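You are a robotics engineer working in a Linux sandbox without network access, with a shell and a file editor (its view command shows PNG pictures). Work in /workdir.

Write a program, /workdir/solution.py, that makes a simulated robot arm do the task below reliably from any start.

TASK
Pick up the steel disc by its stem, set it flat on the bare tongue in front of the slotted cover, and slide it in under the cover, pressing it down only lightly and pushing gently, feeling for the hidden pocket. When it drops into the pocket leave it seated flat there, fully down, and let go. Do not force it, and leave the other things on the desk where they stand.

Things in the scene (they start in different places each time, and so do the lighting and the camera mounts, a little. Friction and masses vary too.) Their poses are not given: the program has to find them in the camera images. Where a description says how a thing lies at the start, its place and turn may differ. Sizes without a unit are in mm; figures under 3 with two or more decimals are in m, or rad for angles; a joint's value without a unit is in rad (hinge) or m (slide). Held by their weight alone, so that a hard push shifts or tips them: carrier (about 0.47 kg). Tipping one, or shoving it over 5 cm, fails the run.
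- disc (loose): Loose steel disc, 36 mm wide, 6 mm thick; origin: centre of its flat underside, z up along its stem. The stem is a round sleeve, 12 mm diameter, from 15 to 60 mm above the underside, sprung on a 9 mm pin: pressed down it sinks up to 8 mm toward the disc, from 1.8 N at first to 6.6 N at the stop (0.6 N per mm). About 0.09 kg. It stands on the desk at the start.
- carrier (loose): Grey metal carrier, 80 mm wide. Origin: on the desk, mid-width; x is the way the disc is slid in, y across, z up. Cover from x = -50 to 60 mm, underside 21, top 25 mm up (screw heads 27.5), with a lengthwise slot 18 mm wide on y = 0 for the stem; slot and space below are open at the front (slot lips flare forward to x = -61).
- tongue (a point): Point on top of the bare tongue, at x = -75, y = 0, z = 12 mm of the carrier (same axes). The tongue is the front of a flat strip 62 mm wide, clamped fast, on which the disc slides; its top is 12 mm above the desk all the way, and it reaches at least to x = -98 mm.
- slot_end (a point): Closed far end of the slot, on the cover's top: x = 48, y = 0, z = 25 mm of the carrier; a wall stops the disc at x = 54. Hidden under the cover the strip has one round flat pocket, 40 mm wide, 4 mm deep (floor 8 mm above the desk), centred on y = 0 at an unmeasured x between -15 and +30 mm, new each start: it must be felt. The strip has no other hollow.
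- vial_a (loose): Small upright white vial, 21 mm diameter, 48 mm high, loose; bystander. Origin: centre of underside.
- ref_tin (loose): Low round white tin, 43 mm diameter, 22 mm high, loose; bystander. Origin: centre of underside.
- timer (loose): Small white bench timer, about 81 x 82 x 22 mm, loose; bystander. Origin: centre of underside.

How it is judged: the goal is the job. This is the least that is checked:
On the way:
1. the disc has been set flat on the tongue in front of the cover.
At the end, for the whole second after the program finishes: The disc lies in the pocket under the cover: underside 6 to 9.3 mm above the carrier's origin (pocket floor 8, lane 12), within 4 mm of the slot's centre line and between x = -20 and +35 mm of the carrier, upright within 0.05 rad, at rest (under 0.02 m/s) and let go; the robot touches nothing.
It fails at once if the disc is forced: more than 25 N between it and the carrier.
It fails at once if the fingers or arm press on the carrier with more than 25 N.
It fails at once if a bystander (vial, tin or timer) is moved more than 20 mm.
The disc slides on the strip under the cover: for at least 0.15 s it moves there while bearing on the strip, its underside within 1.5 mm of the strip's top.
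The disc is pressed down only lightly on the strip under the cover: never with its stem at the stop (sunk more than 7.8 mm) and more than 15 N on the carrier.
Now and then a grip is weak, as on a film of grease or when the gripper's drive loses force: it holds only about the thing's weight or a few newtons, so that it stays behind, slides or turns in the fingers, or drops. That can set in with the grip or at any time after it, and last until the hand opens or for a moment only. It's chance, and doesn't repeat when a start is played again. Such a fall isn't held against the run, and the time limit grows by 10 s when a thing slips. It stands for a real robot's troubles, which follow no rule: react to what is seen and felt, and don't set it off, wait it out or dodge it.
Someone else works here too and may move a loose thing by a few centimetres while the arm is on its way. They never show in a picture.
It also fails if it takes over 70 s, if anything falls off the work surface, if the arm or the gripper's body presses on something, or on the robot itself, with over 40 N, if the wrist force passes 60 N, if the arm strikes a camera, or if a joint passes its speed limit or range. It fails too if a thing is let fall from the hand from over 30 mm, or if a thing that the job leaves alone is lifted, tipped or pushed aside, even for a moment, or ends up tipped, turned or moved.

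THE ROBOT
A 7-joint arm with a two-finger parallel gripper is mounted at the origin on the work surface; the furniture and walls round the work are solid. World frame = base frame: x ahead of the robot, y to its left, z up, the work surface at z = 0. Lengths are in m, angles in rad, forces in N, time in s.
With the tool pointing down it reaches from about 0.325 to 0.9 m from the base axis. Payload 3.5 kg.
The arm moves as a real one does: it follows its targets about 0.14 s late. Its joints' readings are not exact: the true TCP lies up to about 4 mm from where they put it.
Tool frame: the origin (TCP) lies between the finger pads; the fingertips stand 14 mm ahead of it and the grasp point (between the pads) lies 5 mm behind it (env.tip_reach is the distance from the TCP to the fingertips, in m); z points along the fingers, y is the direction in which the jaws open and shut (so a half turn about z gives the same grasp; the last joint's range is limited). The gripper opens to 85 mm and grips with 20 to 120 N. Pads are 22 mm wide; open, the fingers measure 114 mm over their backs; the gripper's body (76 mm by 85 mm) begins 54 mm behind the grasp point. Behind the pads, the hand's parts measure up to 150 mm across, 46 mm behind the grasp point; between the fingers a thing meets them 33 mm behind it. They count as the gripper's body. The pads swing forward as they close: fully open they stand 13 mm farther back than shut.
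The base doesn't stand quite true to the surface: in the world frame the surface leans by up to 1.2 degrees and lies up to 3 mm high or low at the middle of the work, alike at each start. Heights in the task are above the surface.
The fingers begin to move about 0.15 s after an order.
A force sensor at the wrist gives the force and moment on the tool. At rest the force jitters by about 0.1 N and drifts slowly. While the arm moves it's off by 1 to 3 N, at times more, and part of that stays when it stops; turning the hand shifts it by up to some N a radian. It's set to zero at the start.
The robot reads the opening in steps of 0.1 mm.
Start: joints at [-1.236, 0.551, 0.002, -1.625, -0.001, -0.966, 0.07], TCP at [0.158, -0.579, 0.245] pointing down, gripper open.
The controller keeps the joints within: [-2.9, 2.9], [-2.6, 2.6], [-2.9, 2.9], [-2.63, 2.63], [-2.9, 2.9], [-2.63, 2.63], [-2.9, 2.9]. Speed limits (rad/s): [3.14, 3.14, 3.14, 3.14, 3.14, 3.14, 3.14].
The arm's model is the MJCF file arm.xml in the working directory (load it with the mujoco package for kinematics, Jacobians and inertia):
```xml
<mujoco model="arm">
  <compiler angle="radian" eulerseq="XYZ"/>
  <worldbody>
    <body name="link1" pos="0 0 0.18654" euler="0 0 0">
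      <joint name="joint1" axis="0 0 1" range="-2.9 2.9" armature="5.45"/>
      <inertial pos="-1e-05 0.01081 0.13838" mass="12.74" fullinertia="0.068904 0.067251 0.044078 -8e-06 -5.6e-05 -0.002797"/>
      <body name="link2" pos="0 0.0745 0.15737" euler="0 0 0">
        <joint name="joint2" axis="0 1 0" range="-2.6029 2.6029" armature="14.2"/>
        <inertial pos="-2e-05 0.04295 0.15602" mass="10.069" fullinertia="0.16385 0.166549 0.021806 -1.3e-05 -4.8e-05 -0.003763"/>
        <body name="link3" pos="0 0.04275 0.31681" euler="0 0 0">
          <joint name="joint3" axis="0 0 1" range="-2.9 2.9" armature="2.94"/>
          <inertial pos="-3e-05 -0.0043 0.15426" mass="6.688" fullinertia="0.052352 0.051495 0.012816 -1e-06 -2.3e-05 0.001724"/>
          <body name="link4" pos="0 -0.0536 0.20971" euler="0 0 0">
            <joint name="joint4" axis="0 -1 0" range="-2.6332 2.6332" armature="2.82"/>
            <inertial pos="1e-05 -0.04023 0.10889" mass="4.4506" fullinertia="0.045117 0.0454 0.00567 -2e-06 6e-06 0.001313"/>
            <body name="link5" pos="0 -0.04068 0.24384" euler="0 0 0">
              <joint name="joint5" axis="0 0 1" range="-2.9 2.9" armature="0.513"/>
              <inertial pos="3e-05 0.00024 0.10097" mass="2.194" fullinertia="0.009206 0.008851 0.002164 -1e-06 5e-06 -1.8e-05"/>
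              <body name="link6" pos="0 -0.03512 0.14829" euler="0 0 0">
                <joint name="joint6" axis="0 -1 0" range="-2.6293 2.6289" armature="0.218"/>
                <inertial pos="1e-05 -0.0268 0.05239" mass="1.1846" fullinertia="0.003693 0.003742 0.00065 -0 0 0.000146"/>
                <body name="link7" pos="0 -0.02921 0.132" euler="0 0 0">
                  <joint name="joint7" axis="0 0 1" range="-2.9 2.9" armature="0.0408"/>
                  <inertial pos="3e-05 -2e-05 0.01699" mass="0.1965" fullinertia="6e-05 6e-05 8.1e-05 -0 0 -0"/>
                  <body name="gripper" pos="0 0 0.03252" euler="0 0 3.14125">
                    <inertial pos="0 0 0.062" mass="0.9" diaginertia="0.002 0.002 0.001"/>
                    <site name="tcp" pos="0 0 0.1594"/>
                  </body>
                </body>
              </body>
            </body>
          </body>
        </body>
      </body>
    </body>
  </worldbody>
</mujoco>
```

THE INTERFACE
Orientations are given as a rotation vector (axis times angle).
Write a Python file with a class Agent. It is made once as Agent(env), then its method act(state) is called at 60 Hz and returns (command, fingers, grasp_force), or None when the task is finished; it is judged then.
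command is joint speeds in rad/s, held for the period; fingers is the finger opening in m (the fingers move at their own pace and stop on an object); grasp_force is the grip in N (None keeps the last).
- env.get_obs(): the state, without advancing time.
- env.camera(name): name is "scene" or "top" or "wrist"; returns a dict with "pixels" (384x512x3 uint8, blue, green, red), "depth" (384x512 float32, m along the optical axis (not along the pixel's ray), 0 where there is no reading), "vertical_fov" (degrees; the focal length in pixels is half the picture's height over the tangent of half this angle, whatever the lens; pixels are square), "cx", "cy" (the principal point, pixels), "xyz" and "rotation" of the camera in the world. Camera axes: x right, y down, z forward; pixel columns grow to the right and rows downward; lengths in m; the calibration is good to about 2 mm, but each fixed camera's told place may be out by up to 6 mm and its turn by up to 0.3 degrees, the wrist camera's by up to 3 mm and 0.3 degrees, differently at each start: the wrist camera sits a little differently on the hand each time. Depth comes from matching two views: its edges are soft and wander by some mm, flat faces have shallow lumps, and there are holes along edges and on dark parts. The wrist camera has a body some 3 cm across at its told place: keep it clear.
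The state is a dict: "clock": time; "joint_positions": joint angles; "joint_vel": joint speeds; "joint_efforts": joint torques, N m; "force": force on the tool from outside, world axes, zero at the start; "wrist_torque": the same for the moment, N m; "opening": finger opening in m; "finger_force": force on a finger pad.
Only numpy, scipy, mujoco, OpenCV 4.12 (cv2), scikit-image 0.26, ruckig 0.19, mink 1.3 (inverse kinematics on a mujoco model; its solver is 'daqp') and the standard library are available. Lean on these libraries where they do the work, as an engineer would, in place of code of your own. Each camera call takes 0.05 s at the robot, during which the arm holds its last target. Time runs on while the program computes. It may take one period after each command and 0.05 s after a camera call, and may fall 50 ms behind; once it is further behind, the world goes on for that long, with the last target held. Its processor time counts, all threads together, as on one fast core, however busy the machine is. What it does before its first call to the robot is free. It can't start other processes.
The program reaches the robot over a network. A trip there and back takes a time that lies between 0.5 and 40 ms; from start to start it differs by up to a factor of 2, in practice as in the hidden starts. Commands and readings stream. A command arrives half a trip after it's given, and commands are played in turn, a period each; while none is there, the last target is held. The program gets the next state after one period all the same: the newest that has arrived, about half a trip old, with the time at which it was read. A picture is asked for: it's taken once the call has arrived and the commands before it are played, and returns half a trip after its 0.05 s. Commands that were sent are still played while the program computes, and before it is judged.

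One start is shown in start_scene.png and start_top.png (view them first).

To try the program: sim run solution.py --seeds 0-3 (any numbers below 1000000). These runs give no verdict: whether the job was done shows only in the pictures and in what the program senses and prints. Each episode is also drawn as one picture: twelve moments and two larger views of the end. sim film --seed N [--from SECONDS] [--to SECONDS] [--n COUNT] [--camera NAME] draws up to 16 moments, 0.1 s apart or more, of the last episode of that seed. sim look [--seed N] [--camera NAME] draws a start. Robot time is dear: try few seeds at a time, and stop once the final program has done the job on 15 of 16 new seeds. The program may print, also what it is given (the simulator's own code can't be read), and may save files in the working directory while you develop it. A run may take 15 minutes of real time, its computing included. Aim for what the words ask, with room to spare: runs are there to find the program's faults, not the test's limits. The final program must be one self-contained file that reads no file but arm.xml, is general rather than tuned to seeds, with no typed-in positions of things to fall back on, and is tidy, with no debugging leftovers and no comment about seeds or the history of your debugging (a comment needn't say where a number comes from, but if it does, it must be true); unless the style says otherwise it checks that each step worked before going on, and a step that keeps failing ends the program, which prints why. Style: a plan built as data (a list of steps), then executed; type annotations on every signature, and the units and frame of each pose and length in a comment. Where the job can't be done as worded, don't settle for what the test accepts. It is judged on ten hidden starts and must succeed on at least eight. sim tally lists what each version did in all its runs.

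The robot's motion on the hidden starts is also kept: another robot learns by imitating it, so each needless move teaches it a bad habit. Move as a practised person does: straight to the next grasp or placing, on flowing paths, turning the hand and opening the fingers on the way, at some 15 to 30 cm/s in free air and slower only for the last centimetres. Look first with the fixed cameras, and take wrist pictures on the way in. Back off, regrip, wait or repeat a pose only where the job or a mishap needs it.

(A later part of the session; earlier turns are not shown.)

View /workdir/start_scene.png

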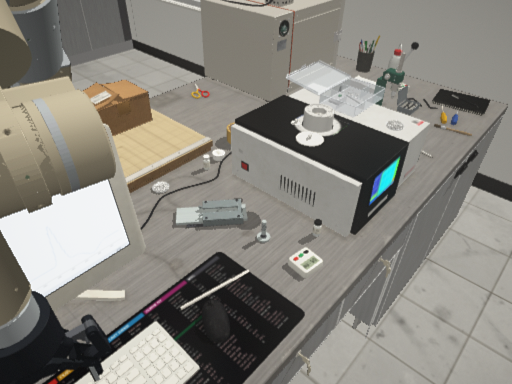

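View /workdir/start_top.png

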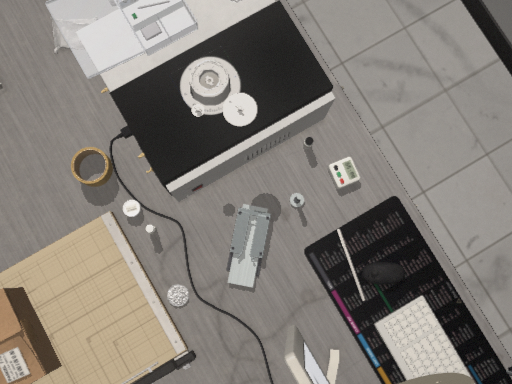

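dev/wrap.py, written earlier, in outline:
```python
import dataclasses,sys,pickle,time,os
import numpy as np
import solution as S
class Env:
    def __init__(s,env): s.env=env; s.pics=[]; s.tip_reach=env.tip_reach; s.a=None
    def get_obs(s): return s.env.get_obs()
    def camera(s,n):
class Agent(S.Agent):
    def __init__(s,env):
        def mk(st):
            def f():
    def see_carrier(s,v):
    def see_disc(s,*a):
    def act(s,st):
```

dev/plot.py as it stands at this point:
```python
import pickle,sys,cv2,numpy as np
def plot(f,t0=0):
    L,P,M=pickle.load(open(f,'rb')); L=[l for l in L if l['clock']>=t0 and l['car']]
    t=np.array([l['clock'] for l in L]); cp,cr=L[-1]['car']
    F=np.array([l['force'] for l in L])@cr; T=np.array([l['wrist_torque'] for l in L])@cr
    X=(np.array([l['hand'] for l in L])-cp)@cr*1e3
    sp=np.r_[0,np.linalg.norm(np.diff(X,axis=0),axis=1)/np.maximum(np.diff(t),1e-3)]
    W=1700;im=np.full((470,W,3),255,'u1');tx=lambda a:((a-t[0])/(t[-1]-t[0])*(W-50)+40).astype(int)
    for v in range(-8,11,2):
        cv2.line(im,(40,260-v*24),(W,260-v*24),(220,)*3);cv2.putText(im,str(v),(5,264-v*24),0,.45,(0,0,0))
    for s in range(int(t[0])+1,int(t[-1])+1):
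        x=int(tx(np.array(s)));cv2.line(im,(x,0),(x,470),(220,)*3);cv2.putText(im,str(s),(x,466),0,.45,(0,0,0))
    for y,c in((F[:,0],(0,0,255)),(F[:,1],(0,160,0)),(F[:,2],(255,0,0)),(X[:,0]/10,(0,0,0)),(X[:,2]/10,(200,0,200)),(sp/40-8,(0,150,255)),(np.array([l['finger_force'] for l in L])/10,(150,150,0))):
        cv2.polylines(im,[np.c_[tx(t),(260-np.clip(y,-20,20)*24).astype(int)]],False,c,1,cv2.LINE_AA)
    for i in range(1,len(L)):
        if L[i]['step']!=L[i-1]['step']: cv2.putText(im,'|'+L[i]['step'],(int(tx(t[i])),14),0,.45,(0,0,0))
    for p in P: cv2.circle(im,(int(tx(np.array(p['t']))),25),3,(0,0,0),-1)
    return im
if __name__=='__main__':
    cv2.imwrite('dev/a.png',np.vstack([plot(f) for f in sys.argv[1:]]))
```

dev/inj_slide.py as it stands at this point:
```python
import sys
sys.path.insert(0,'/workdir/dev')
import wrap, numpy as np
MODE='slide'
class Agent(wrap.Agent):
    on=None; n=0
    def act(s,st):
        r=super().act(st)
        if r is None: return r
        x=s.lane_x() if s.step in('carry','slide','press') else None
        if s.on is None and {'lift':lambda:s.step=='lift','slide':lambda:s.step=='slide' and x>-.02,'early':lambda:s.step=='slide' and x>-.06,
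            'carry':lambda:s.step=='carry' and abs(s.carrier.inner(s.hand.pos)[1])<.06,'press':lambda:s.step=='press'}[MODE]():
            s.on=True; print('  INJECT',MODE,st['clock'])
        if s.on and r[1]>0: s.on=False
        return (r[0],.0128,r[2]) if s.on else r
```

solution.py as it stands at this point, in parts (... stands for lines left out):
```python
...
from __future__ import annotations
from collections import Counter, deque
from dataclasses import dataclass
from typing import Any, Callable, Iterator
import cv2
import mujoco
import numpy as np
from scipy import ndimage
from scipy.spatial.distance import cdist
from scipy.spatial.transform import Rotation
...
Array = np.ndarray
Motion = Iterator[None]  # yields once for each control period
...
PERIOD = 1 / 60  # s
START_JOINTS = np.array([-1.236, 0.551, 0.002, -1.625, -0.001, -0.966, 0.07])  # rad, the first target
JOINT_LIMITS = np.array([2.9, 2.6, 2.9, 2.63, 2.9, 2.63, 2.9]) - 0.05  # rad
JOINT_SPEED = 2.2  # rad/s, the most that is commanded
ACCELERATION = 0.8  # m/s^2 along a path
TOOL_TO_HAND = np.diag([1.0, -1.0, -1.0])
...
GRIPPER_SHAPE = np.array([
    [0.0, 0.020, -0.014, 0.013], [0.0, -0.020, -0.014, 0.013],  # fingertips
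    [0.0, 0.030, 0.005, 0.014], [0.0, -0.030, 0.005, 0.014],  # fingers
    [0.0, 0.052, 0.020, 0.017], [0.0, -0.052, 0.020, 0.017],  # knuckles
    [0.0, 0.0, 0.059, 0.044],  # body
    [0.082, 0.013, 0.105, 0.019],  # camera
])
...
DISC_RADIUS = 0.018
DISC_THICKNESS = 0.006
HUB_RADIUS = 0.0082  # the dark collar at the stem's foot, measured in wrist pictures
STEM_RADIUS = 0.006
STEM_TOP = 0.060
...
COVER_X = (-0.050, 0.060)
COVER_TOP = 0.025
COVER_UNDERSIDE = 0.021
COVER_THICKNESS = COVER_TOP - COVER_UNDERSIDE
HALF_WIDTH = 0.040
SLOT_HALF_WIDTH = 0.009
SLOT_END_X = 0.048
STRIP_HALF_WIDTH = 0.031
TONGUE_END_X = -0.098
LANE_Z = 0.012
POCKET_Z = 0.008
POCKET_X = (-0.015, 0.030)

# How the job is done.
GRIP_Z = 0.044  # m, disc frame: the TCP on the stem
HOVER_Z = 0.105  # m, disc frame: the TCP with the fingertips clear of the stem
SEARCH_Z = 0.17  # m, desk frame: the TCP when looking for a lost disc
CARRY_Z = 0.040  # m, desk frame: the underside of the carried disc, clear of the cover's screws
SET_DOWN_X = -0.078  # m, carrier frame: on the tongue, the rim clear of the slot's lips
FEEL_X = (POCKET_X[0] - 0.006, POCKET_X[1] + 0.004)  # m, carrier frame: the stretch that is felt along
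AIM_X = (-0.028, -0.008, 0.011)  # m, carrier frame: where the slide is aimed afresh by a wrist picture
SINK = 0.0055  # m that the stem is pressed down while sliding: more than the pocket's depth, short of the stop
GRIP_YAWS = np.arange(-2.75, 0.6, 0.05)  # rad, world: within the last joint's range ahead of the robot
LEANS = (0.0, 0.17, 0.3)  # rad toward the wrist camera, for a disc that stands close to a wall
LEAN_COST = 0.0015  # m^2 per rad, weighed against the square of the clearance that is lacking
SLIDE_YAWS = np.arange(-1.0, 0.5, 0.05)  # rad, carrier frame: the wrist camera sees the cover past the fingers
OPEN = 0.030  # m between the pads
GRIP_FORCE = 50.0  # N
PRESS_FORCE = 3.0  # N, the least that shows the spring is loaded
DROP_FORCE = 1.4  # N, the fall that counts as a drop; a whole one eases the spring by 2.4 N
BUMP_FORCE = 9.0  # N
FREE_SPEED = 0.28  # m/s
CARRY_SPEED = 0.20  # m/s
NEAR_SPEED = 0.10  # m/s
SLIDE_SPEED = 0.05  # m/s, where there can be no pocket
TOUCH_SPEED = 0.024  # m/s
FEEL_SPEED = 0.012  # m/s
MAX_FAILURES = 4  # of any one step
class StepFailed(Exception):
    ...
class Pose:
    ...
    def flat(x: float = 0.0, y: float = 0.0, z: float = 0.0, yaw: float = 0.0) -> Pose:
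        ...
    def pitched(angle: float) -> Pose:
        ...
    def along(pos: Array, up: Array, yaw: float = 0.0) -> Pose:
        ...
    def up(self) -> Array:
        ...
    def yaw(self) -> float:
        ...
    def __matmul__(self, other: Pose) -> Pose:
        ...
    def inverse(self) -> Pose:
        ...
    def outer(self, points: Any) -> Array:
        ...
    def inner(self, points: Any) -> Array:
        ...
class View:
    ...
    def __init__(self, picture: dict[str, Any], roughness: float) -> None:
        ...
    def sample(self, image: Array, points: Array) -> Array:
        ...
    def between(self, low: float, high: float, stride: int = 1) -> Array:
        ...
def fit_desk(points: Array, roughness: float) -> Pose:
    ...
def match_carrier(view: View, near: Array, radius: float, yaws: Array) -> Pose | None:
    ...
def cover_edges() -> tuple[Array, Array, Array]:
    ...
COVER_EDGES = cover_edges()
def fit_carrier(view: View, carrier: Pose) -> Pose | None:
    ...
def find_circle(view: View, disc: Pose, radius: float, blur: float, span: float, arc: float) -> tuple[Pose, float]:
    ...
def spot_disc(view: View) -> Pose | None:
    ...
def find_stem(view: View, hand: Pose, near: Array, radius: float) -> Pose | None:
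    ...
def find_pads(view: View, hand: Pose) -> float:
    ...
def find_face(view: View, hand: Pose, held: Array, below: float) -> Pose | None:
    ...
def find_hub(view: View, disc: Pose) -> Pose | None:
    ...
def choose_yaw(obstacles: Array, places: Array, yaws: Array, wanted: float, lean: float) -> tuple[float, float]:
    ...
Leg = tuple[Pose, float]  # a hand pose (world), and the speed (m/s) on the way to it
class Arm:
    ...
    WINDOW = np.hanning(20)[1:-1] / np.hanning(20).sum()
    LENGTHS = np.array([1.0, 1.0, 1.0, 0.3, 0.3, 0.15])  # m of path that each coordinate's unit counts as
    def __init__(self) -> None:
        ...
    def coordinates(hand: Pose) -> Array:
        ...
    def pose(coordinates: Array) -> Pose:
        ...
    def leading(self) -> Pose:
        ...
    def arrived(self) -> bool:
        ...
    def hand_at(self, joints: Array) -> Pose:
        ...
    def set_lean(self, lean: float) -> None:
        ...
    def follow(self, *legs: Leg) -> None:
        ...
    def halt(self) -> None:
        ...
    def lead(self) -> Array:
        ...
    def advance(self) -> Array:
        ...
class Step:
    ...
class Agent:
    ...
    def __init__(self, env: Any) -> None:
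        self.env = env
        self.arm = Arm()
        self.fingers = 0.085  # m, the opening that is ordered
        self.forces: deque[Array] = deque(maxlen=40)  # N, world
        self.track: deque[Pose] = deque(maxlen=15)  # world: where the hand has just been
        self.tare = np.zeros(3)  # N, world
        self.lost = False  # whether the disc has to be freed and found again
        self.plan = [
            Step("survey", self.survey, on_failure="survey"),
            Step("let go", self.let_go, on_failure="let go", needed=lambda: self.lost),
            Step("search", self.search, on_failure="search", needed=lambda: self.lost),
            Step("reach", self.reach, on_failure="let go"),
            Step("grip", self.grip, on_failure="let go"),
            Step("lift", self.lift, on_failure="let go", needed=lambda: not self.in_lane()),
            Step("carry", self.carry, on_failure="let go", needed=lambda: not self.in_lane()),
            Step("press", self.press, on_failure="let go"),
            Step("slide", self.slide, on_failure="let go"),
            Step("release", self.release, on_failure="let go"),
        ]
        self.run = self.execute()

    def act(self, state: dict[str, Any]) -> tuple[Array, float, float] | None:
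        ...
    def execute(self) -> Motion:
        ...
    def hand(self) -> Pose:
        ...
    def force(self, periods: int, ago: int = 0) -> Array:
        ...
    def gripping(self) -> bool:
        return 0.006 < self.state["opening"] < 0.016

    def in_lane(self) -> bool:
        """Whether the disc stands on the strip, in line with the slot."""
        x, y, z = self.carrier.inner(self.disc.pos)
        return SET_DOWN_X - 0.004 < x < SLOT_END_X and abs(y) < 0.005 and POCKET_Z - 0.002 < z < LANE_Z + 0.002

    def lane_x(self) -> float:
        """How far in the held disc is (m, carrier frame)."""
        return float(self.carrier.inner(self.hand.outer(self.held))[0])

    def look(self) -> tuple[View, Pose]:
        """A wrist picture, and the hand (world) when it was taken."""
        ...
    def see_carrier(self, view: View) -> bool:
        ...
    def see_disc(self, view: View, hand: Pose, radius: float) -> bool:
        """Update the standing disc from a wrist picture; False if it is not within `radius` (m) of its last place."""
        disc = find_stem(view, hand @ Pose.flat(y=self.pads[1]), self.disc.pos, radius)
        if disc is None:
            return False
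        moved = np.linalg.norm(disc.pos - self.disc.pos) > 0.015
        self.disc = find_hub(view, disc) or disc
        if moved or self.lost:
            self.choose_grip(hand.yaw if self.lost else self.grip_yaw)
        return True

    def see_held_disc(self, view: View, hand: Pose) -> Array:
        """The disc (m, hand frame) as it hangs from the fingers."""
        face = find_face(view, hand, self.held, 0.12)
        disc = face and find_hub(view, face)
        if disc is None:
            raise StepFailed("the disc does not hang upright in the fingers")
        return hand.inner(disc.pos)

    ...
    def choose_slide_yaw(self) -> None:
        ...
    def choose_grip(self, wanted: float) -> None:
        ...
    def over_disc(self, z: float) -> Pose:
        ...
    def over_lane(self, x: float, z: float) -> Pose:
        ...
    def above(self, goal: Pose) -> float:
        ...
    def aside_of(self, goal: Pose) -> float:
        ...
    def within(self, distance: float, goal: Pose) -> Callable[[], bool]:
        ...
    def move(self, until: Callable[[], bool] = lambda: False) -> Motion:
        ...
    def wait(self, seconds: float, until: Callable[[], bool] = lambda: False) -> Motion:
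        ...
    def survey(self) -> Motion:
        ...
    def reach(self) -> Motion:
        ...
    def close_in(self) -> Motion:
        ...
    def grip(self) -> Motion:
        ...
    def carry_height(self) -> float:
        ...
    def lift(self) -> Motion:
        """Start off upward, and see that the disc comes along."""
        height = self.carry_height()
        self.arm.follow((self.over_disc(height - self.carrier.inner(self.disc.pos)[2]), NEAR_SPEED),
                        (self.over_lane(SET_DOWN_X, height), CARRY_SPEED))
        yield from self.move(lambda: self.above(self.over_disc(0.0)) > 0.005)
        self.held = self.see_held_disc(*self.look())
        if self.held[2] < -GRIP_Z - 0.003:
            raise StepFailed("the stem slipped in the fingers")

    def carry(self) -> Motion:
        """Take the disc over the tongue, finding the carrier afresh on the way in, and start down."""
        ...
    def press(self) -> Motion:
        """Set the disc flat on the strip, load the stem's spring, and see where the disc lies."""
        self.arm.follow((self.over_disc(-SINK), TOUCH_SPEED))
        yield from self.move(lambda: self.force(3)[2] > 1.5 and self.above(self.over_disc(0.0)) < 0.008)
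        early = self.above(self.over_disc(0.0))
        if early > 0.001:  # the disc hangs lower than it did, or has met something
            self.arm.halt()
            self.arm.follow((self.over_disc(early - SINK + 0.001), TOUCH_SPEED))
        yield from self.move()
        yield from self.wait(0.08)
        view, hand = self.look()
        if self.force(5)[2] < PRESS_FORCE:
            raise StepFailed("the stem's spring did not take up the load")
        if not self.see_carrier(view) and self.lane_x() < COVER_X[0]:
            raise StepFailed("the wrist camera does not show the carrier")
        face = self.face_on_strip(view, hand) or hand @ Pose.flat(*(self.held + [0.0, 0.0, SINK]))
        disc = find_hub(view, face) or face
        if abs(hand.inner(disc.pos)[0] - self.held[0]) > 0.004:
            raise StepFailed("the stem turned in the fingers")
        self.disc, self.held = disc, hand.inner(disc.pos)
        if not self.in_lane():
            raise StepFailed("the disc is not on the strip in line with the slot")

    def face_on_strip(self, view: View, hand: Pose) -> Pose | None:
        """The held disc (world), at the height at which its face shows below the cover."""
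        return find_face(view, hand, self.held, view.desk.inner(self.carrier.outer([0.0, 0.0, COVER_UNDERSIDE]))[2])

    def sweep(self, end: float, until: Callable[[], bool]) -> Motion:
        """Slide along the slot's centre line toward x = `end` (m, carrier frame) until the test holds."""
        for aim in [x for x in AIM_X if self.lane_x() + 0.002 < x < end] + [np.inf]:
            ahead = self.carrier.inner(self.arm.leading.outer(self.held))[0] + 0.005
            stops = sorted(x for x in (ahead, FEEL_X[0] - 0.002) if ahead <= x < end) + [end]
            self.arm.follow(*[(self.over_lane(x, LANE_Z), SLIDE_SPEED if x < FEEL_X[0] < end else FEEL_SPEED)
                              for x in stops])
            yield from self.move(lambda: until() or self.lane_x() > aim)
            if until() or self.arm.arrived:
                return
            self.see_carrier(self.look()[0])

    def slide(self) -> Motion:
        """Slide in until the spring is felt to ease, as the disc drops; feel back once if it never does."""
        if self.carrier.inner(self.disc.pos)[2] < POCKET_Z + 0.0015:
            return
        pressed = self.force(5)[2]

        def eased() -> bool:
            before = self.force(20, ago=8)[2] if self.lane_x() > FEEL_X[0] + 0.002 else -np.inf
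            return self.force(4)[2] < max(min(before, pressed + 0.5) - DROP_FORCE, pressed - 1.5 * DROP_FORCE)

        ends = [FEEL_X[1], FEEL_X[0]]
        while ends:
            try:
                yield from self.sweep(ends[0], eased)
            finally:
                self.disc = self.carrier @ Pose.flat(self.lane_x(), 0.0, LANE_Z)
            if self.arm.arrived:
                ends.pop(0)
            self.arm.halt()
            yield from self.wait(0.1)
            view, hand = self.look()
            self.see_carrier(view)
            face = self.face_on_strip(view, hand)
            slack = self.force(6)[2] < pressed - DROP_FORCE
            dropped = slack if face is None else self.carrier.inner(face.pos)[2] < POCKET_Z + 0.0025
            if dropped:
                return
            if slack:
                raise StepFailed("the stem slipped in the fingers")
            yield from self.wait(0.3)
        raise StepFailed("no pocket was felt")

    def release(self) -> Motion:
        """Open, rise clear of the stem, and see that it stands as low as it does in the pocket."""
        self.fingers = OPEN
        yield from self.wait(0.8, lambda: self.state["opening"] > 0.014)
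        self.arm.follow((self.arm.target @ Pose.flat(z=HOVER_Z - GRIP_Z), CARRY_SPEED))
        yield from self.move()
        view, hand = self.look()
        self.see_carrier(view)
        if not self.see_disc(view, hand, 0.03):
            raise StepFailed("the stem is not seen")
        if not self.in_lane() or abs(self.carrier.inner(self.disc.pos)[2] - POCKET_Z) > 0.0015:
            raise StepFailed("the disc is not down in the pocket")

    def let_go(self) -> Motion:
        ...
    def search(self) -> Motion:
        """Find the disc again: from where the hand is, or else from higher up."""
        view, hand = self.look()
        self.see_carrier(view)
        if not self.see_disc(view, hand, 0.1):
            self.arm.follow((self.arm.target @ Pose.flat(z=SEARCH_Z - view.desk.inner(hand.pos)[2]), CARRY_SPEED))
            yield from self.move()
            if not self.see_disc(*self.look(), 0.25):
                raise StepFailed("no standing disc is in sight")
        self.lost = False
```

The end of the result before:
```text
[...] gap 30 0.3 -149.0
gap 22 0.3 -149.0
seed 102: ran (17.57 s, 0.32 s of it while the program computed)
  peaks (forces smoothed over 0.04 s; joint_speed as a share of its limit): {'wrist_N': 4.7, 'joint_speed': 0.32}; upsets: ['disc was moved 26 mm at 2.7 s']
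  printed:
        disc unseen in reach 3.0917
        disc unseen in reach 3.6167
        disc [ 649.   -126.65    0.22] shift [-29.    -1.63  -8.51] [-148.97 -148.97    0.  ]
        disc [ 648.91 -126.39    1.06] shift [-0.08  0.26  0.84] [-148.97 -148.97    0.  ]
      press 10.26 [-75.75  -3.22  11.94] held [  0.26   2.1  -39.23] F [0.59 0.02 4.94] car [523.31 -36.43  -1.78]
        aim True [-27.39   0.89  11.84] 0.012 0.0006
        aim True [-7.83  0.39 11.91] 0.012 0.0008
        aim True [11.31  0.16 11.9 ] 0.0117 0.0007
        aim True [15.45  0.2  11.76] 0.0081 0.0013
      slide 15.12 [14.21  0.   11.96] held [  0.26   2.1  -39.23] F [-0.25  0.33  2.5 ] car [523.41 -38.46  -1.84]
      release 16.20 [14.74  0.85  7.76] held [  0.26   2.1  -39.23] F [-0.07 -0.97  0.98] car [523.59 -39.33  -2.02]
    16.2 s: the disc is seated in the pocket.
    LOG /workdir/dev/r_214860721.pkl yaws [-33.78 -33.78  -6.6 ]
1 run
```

```bash
cd /workdir; mv dev/r_*.pkl dev/old; cat > dev/w3.py <<'E'
import sys
sys.path.insert(0,'/workdir/dev')
import wrap
wrap.S.LEANS=(0.3,)
Agent=wrap.Agent
E
sim run dev/w3.py --seeds 5,11 | grep -v drawn; python dev/plot.py dev/r_*.pkl
```

View /workdir/dev/a.png

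```text
seed 5: ran (15.8 s, 0.33 s of it while the program computed)
  peaks (forces smoothed over 0.04 s; joint_speed as a share of its limit): {'wrist_N': 4.86, 'joint_speed': 0.38}
  printed:
        disc [ 666.2  -164.1    -0.42] shift [-2.04 -4.38 -0.97] [-157.56 -157.56   17.19]
        disc [ 669.5  -163.65    1.28] shift [3.31 0.45 1.7 ] [-157.56 -157.56   17.19]
      press 8.39 [-77.16  -2.06  11.85] held [ -0.42   0.93 -38.51] F [ 0.16 -0.85  4.14] car [522.38 -45.63  -1.6 ]
        aim True [-27.13   0.58  11.86] 0.0119 0.0016
        aim True [-7.55  0.02 11.82] 0.0117 0.0015
        aim True [11.38 -0.24 11.99] 0.0117 0.0011
        aim True [15.99 -0.47 11.79] 0.0079 None
      slide 13.32 [14.51 -0.05 12.02] held [ -0.42   0.93 -38.51] F [-1.26 -0.03  1.71] car [522.27 -47.    -1.92]
      release 14.42 [15.28  1.49  7.72] held [ -0.42   0.93 -38.51] F [ 0.07 -0.34  0.69] car [522.54 -47.49  -2.25]
    14.4 s: the disc is seated in the pocket.
    LOG /workdir/dev/r_214894670.pkl yaws [-39.24 -39.24  -5.21]
seed 11: ran (15.61 s, 0.34 s of it while the program computed)
  peaks (forces smoothed over 0.04 s; joint_speed as a share of its limit): {'wrist_N': 4.85, 'joint_speed': 0.21}
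  printed:
        disc [ 631.75 -325.66    3.79] shift [4.26 4.02 3.39] [-40.11 -40.11  17.19]
        disc [ 631.2  -328.17    5.2 ] shift [-0.55 -2.51  1.41] [-40.11 -40.11  17.19]
      press 7.83 [-77.64  -1.5   11.99] held [ -0.37   0.71 -38.73] F [ 0.7  -0.86  5.09] car [495.85  10.6   -0.55]
        aim True [-26.96   0.76  11.68] 0.012 0.0023
        aim True [-7.89 -0.28 11.76] 0.012 0.0028
        aim True [11.23 -0.03 11.87] 0.012 0.0028
        aim True [19.36 -0.16 11.68] 0.0082 None
      slide 13.12 [18.29  0.08 12.03] held [ -0.37   0.71 -38.73] F [-1.   -0.15  3.21] car [496.49   9.08  -0.51]
      release 14.22 [18.48  3.03  7.61] held [ -0.37   0.71 -38.73] F [-0.38 -0.39  1.08] car [496.49   8.4   -0.58]
    14.2 s: the disc is seated in the pocket.
    LOG /workdir/dev/r_214896699.pkl yaws [-43.84 -43.84   2.09]
2 run
```

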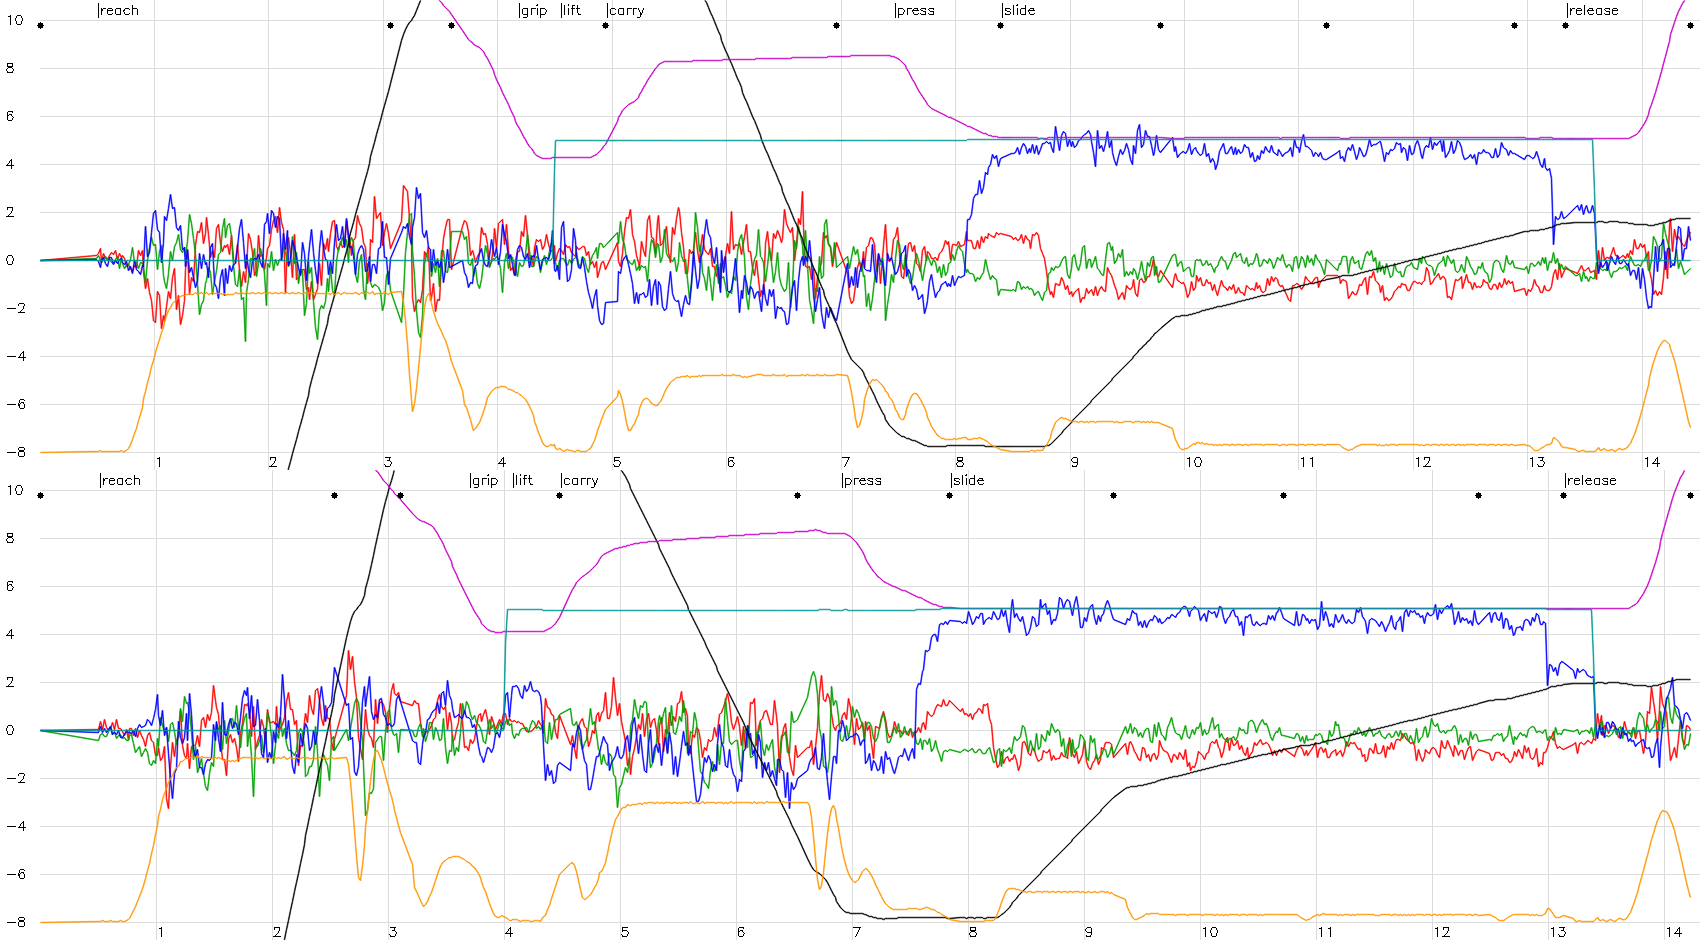

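```bash
cd /workdir; python - <<'E'
s=open('solution.py').read()
def rep(a,b):
    global s
    assert s.count(a)==1,a
    s=s.replace(a,b)
rep("self.disc = find_hub(view, disc) or disc","self.disc = self.centred(view, disc)")
rep("disc = find_hub(view, face) or face","disc = self.centred(view, face)")
rep("    def see_held_disc(",'''    def centred(self, view: View, disc: Pose) -> Pose:
        """The disc (world) centred on its hub, unless the cover hides part of that."""
        x, y, z = self.carrier.inner(disc.pos)
        covered = COVER_X[0] - DISC_RADIUS < x < COVER_X[1] and abs(y) < SLOT_HALF_WIDTH and z < COVER_UNDERSIDE
        return disc if covered else find_hub(view, disc) or disc

    def see_held_disc(''')
rep("""            raise StepFailed("the stem slipped in the fingers")

    def carry(""","""            raise StepFailed("the stem slipped in the fingers")
        self.pads[1] = self.held[1]

    def carry(""")
open('solution.py','w').write(s)
E
awk 'length>120' solution.py; sim run dev/inj_slide.py --seeds 13 | grep -v drawn;  sim run solution.py --seeds 200-215 | grep -v "printed:"
```

```text
seed 13: ran (20.88 s, 0.27 s of it while the program computed)
  peaks (forces smoothed over 0.04 s; joint_speed as a share of its limit): {'wrist_N': 5.0, 'joint_speed': 0.16}; upsets: ['disc was moved 32 mm at 2.2 s']
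  printed:
        disc [ 636.43 -274.8     6.29] shift [-22.35 -31.4   -1.5 ] [-40.11 -40.11   0.  ]
        disc [ 637.05 -275.34    6.85] shift [ 0.62 -0.54  0.55] [-40.11 -40.11   0.  ]
      press 7.56 [-77.35  -2.12  12.02] held [ -0.4    0.11 -38.78] F [ 1.02 -0.39  5.43] car [518.43 -10.61   2.67]
        aim True [-26.88   1.25  11.99] 0.0121 0.0013
      INJECT slide 9.375
        aim True [-16.01   0.52  11.73] 0.011 0.001
    9.7 s: 'slide' failed: the stem slipped in the fingers
        disc [510.98 -10.98  11.72] shift [ 9.71 -1.59 -2.38] [-40.38 -40.38   0.  ]
        disc [510.99 -11.93  11.89] shift [ 0.02 -0.96  0.17] [-40.38 -40.38   0.  ]
      press 13.22 [-7.01 -1.12  9.77] held [ -0.     0.11 -38.5 ] F [-0.18 -0.    4.49] car [518.76 -12.05   2.41]
        aim True [-2.6  -1.46 11.93] 0.0071 None
        aim True [-2.04 -1.82 12.01] 0.0069 None
      slide 18.43 [-2.26 -1.56 12.15] held [ -0.     0.11 -38.5 ] F [-2.39  0.52  3.39] car [568.82 -16.68   3.31]
      release 19.51 [-8.98 -0.32  7.52] held [ -0.     0.11 -38.5 ] F [-0.02 -0.19  1.02] car [569.09 -17.52   3.41]
    19.5 s: the disc is seated in the pocket.
    LOG /workdir/dev/r_214946617.pkl yaws [-40.38 -62.01 -10.42]
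1 run
seed 200: ran (13.02 s, 0.26 s of it while the program computed)
  peaks (forces smoothed over 0.04 s; joint_speed as a share of its limit): {'wrist_N': 5.04, 'joint_speed': 0.18}
    11.6 s: the disc is seated in the pocket.
seed 201: ran (13.57 s, 0.34 s of it while the program computed)
  peaks (forces smoothed over 0.04 s; joint_speed as a share of its limit): {'wrist_N': 4.67, 'joint_speed': 0.16}
    12.2 s: the disc is seated in the pocket.
seed 202: ran (13.3 s, 0.33 s of it while the program computed)
  peaks (forces smoothed over 0.04 s; joint_speed as a share of its limit): {'wrist_N': 4.86, 'joint_speed': 0.15}
    11.9 s: the disc is seated in the pocket.
seed 203: ran (15.92 s, 0.34 s of it while the program computed)
  peaks (forces smoothed over 0.04 s; joint_speed as a share of its limit): {'wrist_N': 4.95, 'joint_speed': 0.17}; upsets: ['disc was moved 23 mm at 2.5 s']
    14.5 s: the disc is seated in the pocket.
seed 204: ran (13.03 s, 0.33 s of it while the program computed)
  peaks (forces smoothed over 0.04 s; joint_speed as a share of its limit): {'wrist_N': 4.73, 'joint_speed': 0.16}
    11.7 s: the disc is seated in the pocket.
seed 205: ran (13.58 s, 0.4 s of it while the program computed)
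  peaks (forces smoothed over 0.04 s; joint_speed as a share of its limit): {'wrist_N': 4.58, 'joint_speed': 0.18}; upsets: ['disc was moved 21 mm at 2.5 s']
    12.2 s: the disc is seated in the pocket.
seed 206: ran (15.46 s, 0.32 s of it while the program computed)
  peaks (forces smoothed over 0.04 s; joint_speed as a share of its limit): {'wrist_N': 4.73, 'joint_speed': 0.17}; upsets: ['disc was moved 22 mm at 2.6 s']
    14.1 s: the disc is seated in the pocket.
seed 207: ran (15.36 s, 0.36 s of it while the program computed)
  peaks (forces smoothed over 0.04 s; joint_speed as a share of its limit): {'wrist_N': 4.77, 'joint_speed': 0.17}; upsets: ['disc was moved 16 mm at 2.4 s']
    14.0 s: the disc is seated in the pocket.
seed 208: ran (14.98 s, 0.33 s of it while the program computed)
  peaks (forces smoothed over 0.04 s; joint_speed as a share of its limit): {'wrist_N': 4.58, 'joint_speed': 0.16}
    13.6 s: the disc is seated in the pocket.
seed 209: ran (12.42 s, 0.31 s of it while the program computed)
  peaks (forces smoothed over 0.04 s; joint_speed as a share of its limit): {'wrist_N': 4.8, 'joint_speed': 0.15}
    11.1 s: the disc is seated in the pocket.
seed 210: ran (15.15 s, 0.28 s of it while the program computed)
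  peaks (forces smoothed over 0.04 s; joint_speed as a share of its limit): {'wrist_N': 4.98, 'joint_speed': 0.15}; upsets: ['disc was moved 23 mm at 2.1 s']
    13.8 s: the disc is seated in the pocket.
seed 211: ran (12.43 s, 0.29 s of it while the program computed)
  peaks (forces smoothed over 0.04 s; joint_speed as a share of its limit): {'wrist_N': 4.88, 'joint_speed': 0.18}; upsets: ['disc was moved 22 mm at 2.4 s']
    11.1 s: the disc is seated in the pocket.
seed 212: ran (13.1 s, 0.34 s of it while the program computed)
  peaks (forces smoothed over 0.04 s; joint_speed as a share of its limit): {'wrist_N': 4.64, 'joint_speed': 0.17}
    11.7 s: the disc is seated in the pocket.
seed 213: ran (13.92 s, 0.3 s of it while the program computed)
  peaks (forces smoothed over 0.04 s; joint_speed as a share of its limit): {'wrist_N': 4.4, 'joint_speed': 0.16}
    12.6 s: the disc is seated in the pocket.
seed 214: ran (15.59 s, 0.28 s of it while the program computed)
  peaks (forces smoothed over 0.04 s; joint_speed as a share of its limit): {'wrist_N': 4.67, 'joint_speed': 0.33}; upsets: ['disc was moved 24 mm at 2.5 s']
    14.2 s: the disc is seated in the pocket.
seed 215: ran (12.97 s, 0.35 s of it while the program computed)
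  peaks (forces smoothed over 0.04 s; joint_speed as a share of its limit): {'wrist_N': 4.61, 'joint_speed': 0.16}; upsets: ['disc was moved 25 mm at 2.2 s']
    11.6 s: the disc is seated in the pocket.
seed 200 drawn, picture: /workdir/pics/film_73_200.png
seed 201 drawn, picture: /workdir/pics/film_73_201.png
seed 202 drawn, picture: /workdir/pics/film_73_202.png
seed 203 drawn, picture: /workdir/pics/film_73_203.png
seed 204 drawn, picture: /workdir/pics/film_73_204.png
seed 205 drawn, picture: /workdir/pics/film_73_205.png
seed 206 drawn, picture: /workdir/pics/film_73_206.png
seed 207 drawn, picture: /workdir/pics/film_73_207.png
seed 208 drawn, picture: /workdir/pics/film_73_208.png
seed 209 drawn, picture: /workdir/pics/film_73_209.png
seed 210 drawn, picture: /workdir/pics/film_73_210.png
seed 211 drawn, picture: /workdir/pics/film_73_211.png
seed 212 drawn, picture: /workdir/pics/film_73_212.png
seed 213 drawn, picture: /workdir/pics/film_73_213.png
seed 214 drawn, picture: /workdir/pics/film_73_214.png
seed 215 drawn, picture: /workdir/pics/film_73_215.png
16 run
```

```bash
cd /workdir; python - <<'E'
s=open('solution.py').read()
def rep(a,b):
    global s
    assert s.count(a)==1,a
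    s=s.replace(a,b)
def block(a,b,new):
    global s
    i=s.index(a);j=s.index(b,i);s=s[:i]+new+s[j:]
block("AIM_X =","SINK =","""LOOK_EVERY = 0.014  # m of feeling from one wrist picture to the next
LOOK_EVERY_TIPPED = 0.004  # m; let go under the cover, the disc may have tipped in, and then no drop is felt
""")
block("    def sweep(","        pressed = self.force",'''    def sweep(self, end: float, spacing: float, until: Callable[[], bool]) -> Motion:
        """Slide toward x = `end` (m, carrier frame) until the test holds or the carrier is seen to come along.

        Every `spacing` (m) a wrist picture aims the disc afresh at the slot's centre line.
        """
        while True:
            ahead = self.carrier.inner(self.arm.leading.outer(self.held))[0] + 0.005
            stops = sorted(x for x in (ahead, FEEL_X[0] - 0.002) if ahead <= x < end) + [end]
            self.arm.follow(*[(self.over_lane(x, LANE_Z), SLIDE_SPEED if x < FEEL_X[0] < end else FEEL_SPEED)
                              for x in stops])
            start, before = max(self.lane_x(), FEEL_X[0] - 0.007 - spacing), self.carrier
            yield from self.move(lambda: until() or np.sign(end - start) * (self.lane_x() - start) > spacing)
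            if until() or self.arm.arrived:
                return
            self.see_carrier(self.look()[0])
            if abs(before.inner(self.carrier.pos)[0]) > 0.002:
                return

    def slide(self) -> Motion:
        """Slide in until the spring is felt to ease, as the disc drops; feel back once if it never does."""
        spacing = LOOK_EVERY_TIPPED if self.lane_x() > COVER_X[0] else LOOK_EVERY
''')
rep("self.sweep(ends[0], eased)","self.sweep(ends[0], spacing, eased)")
rep("POCKET_X[1] + 0.004)","POCKET_X[1] + 0.005)")
rep("""        self.lost = False  # whether""","""        self.seated = False  # whether a search has found the disc already down in the pocket
        self.lost = False  # whether""")
for n in("reach","grip","press","slide"):
    rep('Step("%s", self.%s, on_failure="let go")'%(n,n),'Step("%s", self.%s, on_failure="let go", needed=lambda: not self.seated)'%(n,n))
rep("    def lane_x(",'''    def in_pocket(self) -> bool:
        """Whether the free-standing disc is fully down; tipped on the pocket's edge it stands 1.5 mm higher or more."""
        return self.in_lane() and self.carrier.inner(self.disc.pos)[2] < POCKET_Z + 0.0007

    def lane_x(''')
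rep("if not self.in_lane() or abs(self.carrier.inner(self.disc.pos)[2] - POCKET_Z) > 0.0015:","if not self.in_pocket():")
rep("        self.lost = False\n","        self.lost, self.seated = False, self.in_pocket()\n")
rep("""        self.arm.follow((self.arm.target @ Pose.flat(z=HOVER_Z - GRIP_Z), CARRY_SPEED))
""","""        climb = HOVER_Z - GRIP_Z - self.above(self.over_disc(0.0))
        self.arm.follow((self.arm.target @ Pose.flat(z=climb), CARRY_SPEED))
""")
open('solution.py','w').write(s)
E
awk 'length>120' solution.py; mv dev/r_*.pkl dev/old
sim run dev/inj_slide.py --seeds 13,14,19 | grep -v drawn;python dev/plot.py dev/r_*.pkl
```

```text
seed 13: ran (17.12 s, 0.29 s of it while the program computed)
  peaks (forces smoothed over 0.04 s; joint_speed as a share of its limit): {'wrist_N': 5.02, 'joint_speed': 0.16}; upsets: ['disc was moved 32 mm at 2.3 s']
  printed:
        disc [ 636.42 -274.8     6.18] shift [-22.37 -31.4   -1.62] [-40.11 -40.11   0.  ]
        disc [ 637.04 -275.32    6.93] shift [ 0.63 -0.51  0.76] [-40.11 -40.11   0.  ]
      press 7.58 [-77.2   -1.96  12.03] held [ -0.36   0.13 -38.88] F [ 0.96 -0.49  5.12] car [518.4  -10.59   2.67]
        aim True [-26.81   1.27  11.98] 0.0121 0.0013
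      INJECT slide 9.4167
        aim True [-15.71   0.44  11.66] 0.0108 0.0009
    9.7 s: 'slide' failed: the stem slipped in the fingers
        disc [511.07 -11.47  11.54] shift [ 9.57 -2.05 -2.57] [-40.38 -40.38   0.  ]
        disc [511.28 -12.83  11.67] shift [ 0.21 -1.36  0.13] [-40.38 -40.38   0.  ]
      press 13.26 [-6.64 -1.87  9.57] held [  0.     0.11 -38.5 ] F [-0.45  0.78  4.77] car [518.77 -12.11   2.35]
        aim True [-2.62 -1.28 11.54] 0.0067 None
        aim True [-2.53 -1.42 11.78] 0.0067 None
        aim True [-2.39 -1.46 11.8 ] 0.0066 None
      slide 14.65 [-4.24 -0.5  12.05] held [  0.     0.11 -38.5 ] F [-2.05 -0.53  3.13] car [524.78 -11.08   2.53]
      release 15.73 [-9.18  0.18  7.39] held [  0.     0.11 -38.5 ] F [ 0.33 -0.47  1.07] car [524.94 -11.92   2.66]
    15.7 s: the disc is seated in the pocket.
    LOG /workdir/dev/r_215161764.pkl yaws [-40.38 -40.38  -7.98]
seed 14: ran (12.5 s, 0.32 s of it while the program computed)
  peaks (forces smoothed over 0.04 s; joint_speed as a share of its limit): {'wrist_N': 4.78, 'joint_speed': 0.17}
  printed:
        disc [ 600.53 -362.35    6.26] shift [-2.71 -5.76  2.09] [-14.32 -14.32   0.  ]
        disc [ 601.12 -363.6     6.6 ] shift [ 0.6  -1.25  0.34] [-14.32 -14.32   0.  ]
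      press 7.33 [-77.66  -1.22  11.97] held [  0.17   1.12 -38.91] F [ 0.34 -0.31  4.9 ] car [515.49 -95.32   2.84]
        aim True [-26.55   0.69  11.96] 0.0122 0.0006
      INJECT slide 9.15
        aim True [-16.07   0.17  11.68] 0.011 0.0004
    9.5 s: 'slide' failed: the stem slipped in the fingers
        disc [508.3  -94.83  10.13] shift [10.13 -2.65 -4.15] [-14. -14.   0.]
      release 11.12 [-7.   -0.21  7.55] held [  0.17   1.12 -38.91] F [ 0.94 -0.09  1.74] car [515.27 -96.96   2.81]
    11.1 s: the disc is seated in the pocket.
    LOG /workdir/dev/r_215157576.pkl yaws [-14.   -14.   -13.43]
seed 19: ran (15.86 s, 0.33 s of it while the program computed)
  peaks (forces smoothed over 0.04 s; joint_speed as a share of its limit): {'wrist_N': 5.26, 'joint_speed': 0.17}
  printed:
        disc [ 582.72 -135.83    1.76] shift [-2.11 -3.92  8.88] [-37.24 -37.24   0.  ]
        disc [ 582.28 -137.83    2.68] shift [-0.44 -2.    0.93] [-37.24 -37.24   0.  ]
      press 7.01 [-76.1   -1.9   12.01] held [ -0.82   3.07 -38.33] F [0.26 0.04 5.02] car [523.51 -10.37   1.2 ]
        aim True [-27.67   0.76  12.08] 0.012 0.0009
      INJECT slide 8.8833
        aim True [-16.34   0.01  11.66] 0.0114 0.0006
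    9.2 s: 'slide' failed: the stem slipped in the fingers
        disc [506.88  -8.67  12.08] shift [-0.24 -1.08 -0.44] [-37.78 -37.78   0.  ]
      press 11.31 [-16.97  -1.45  11.98] held [ -0.     3.12 -38.23] F [1.18 0.   5.13] car [524.43 -11.59   0.86]
        aim True [-12.57  -0.21  11.61] 0.0118 0.0008
        aim True [-8.7   0.11 11.64] 0.0117 0.0013
        aim True [-4.66  0.06 11.62] 0.0115 0.0014
        aim True [ 0.1  -0.01 11.8 ] 0.008 0.0014
      slide 13.38 [-1.66  0.06 12.06] held [ -0.     3.12 -38.23] F [-0.65  0.42  2.6 ] car [524.49 -11.88   0.77]
      release 14.47 [-0.67  0.48  7.69] held [ -0.     3.12 -38.23] F [ 0.08 -0.52  0.92] car [524.5  -12.77   0.73]
    14.5 s: the disc is seated in the pocket.
    LOG /workdir/dev/r_215164355.pkl yaws [-37.78 -37.78 -12.28]
3 run
```

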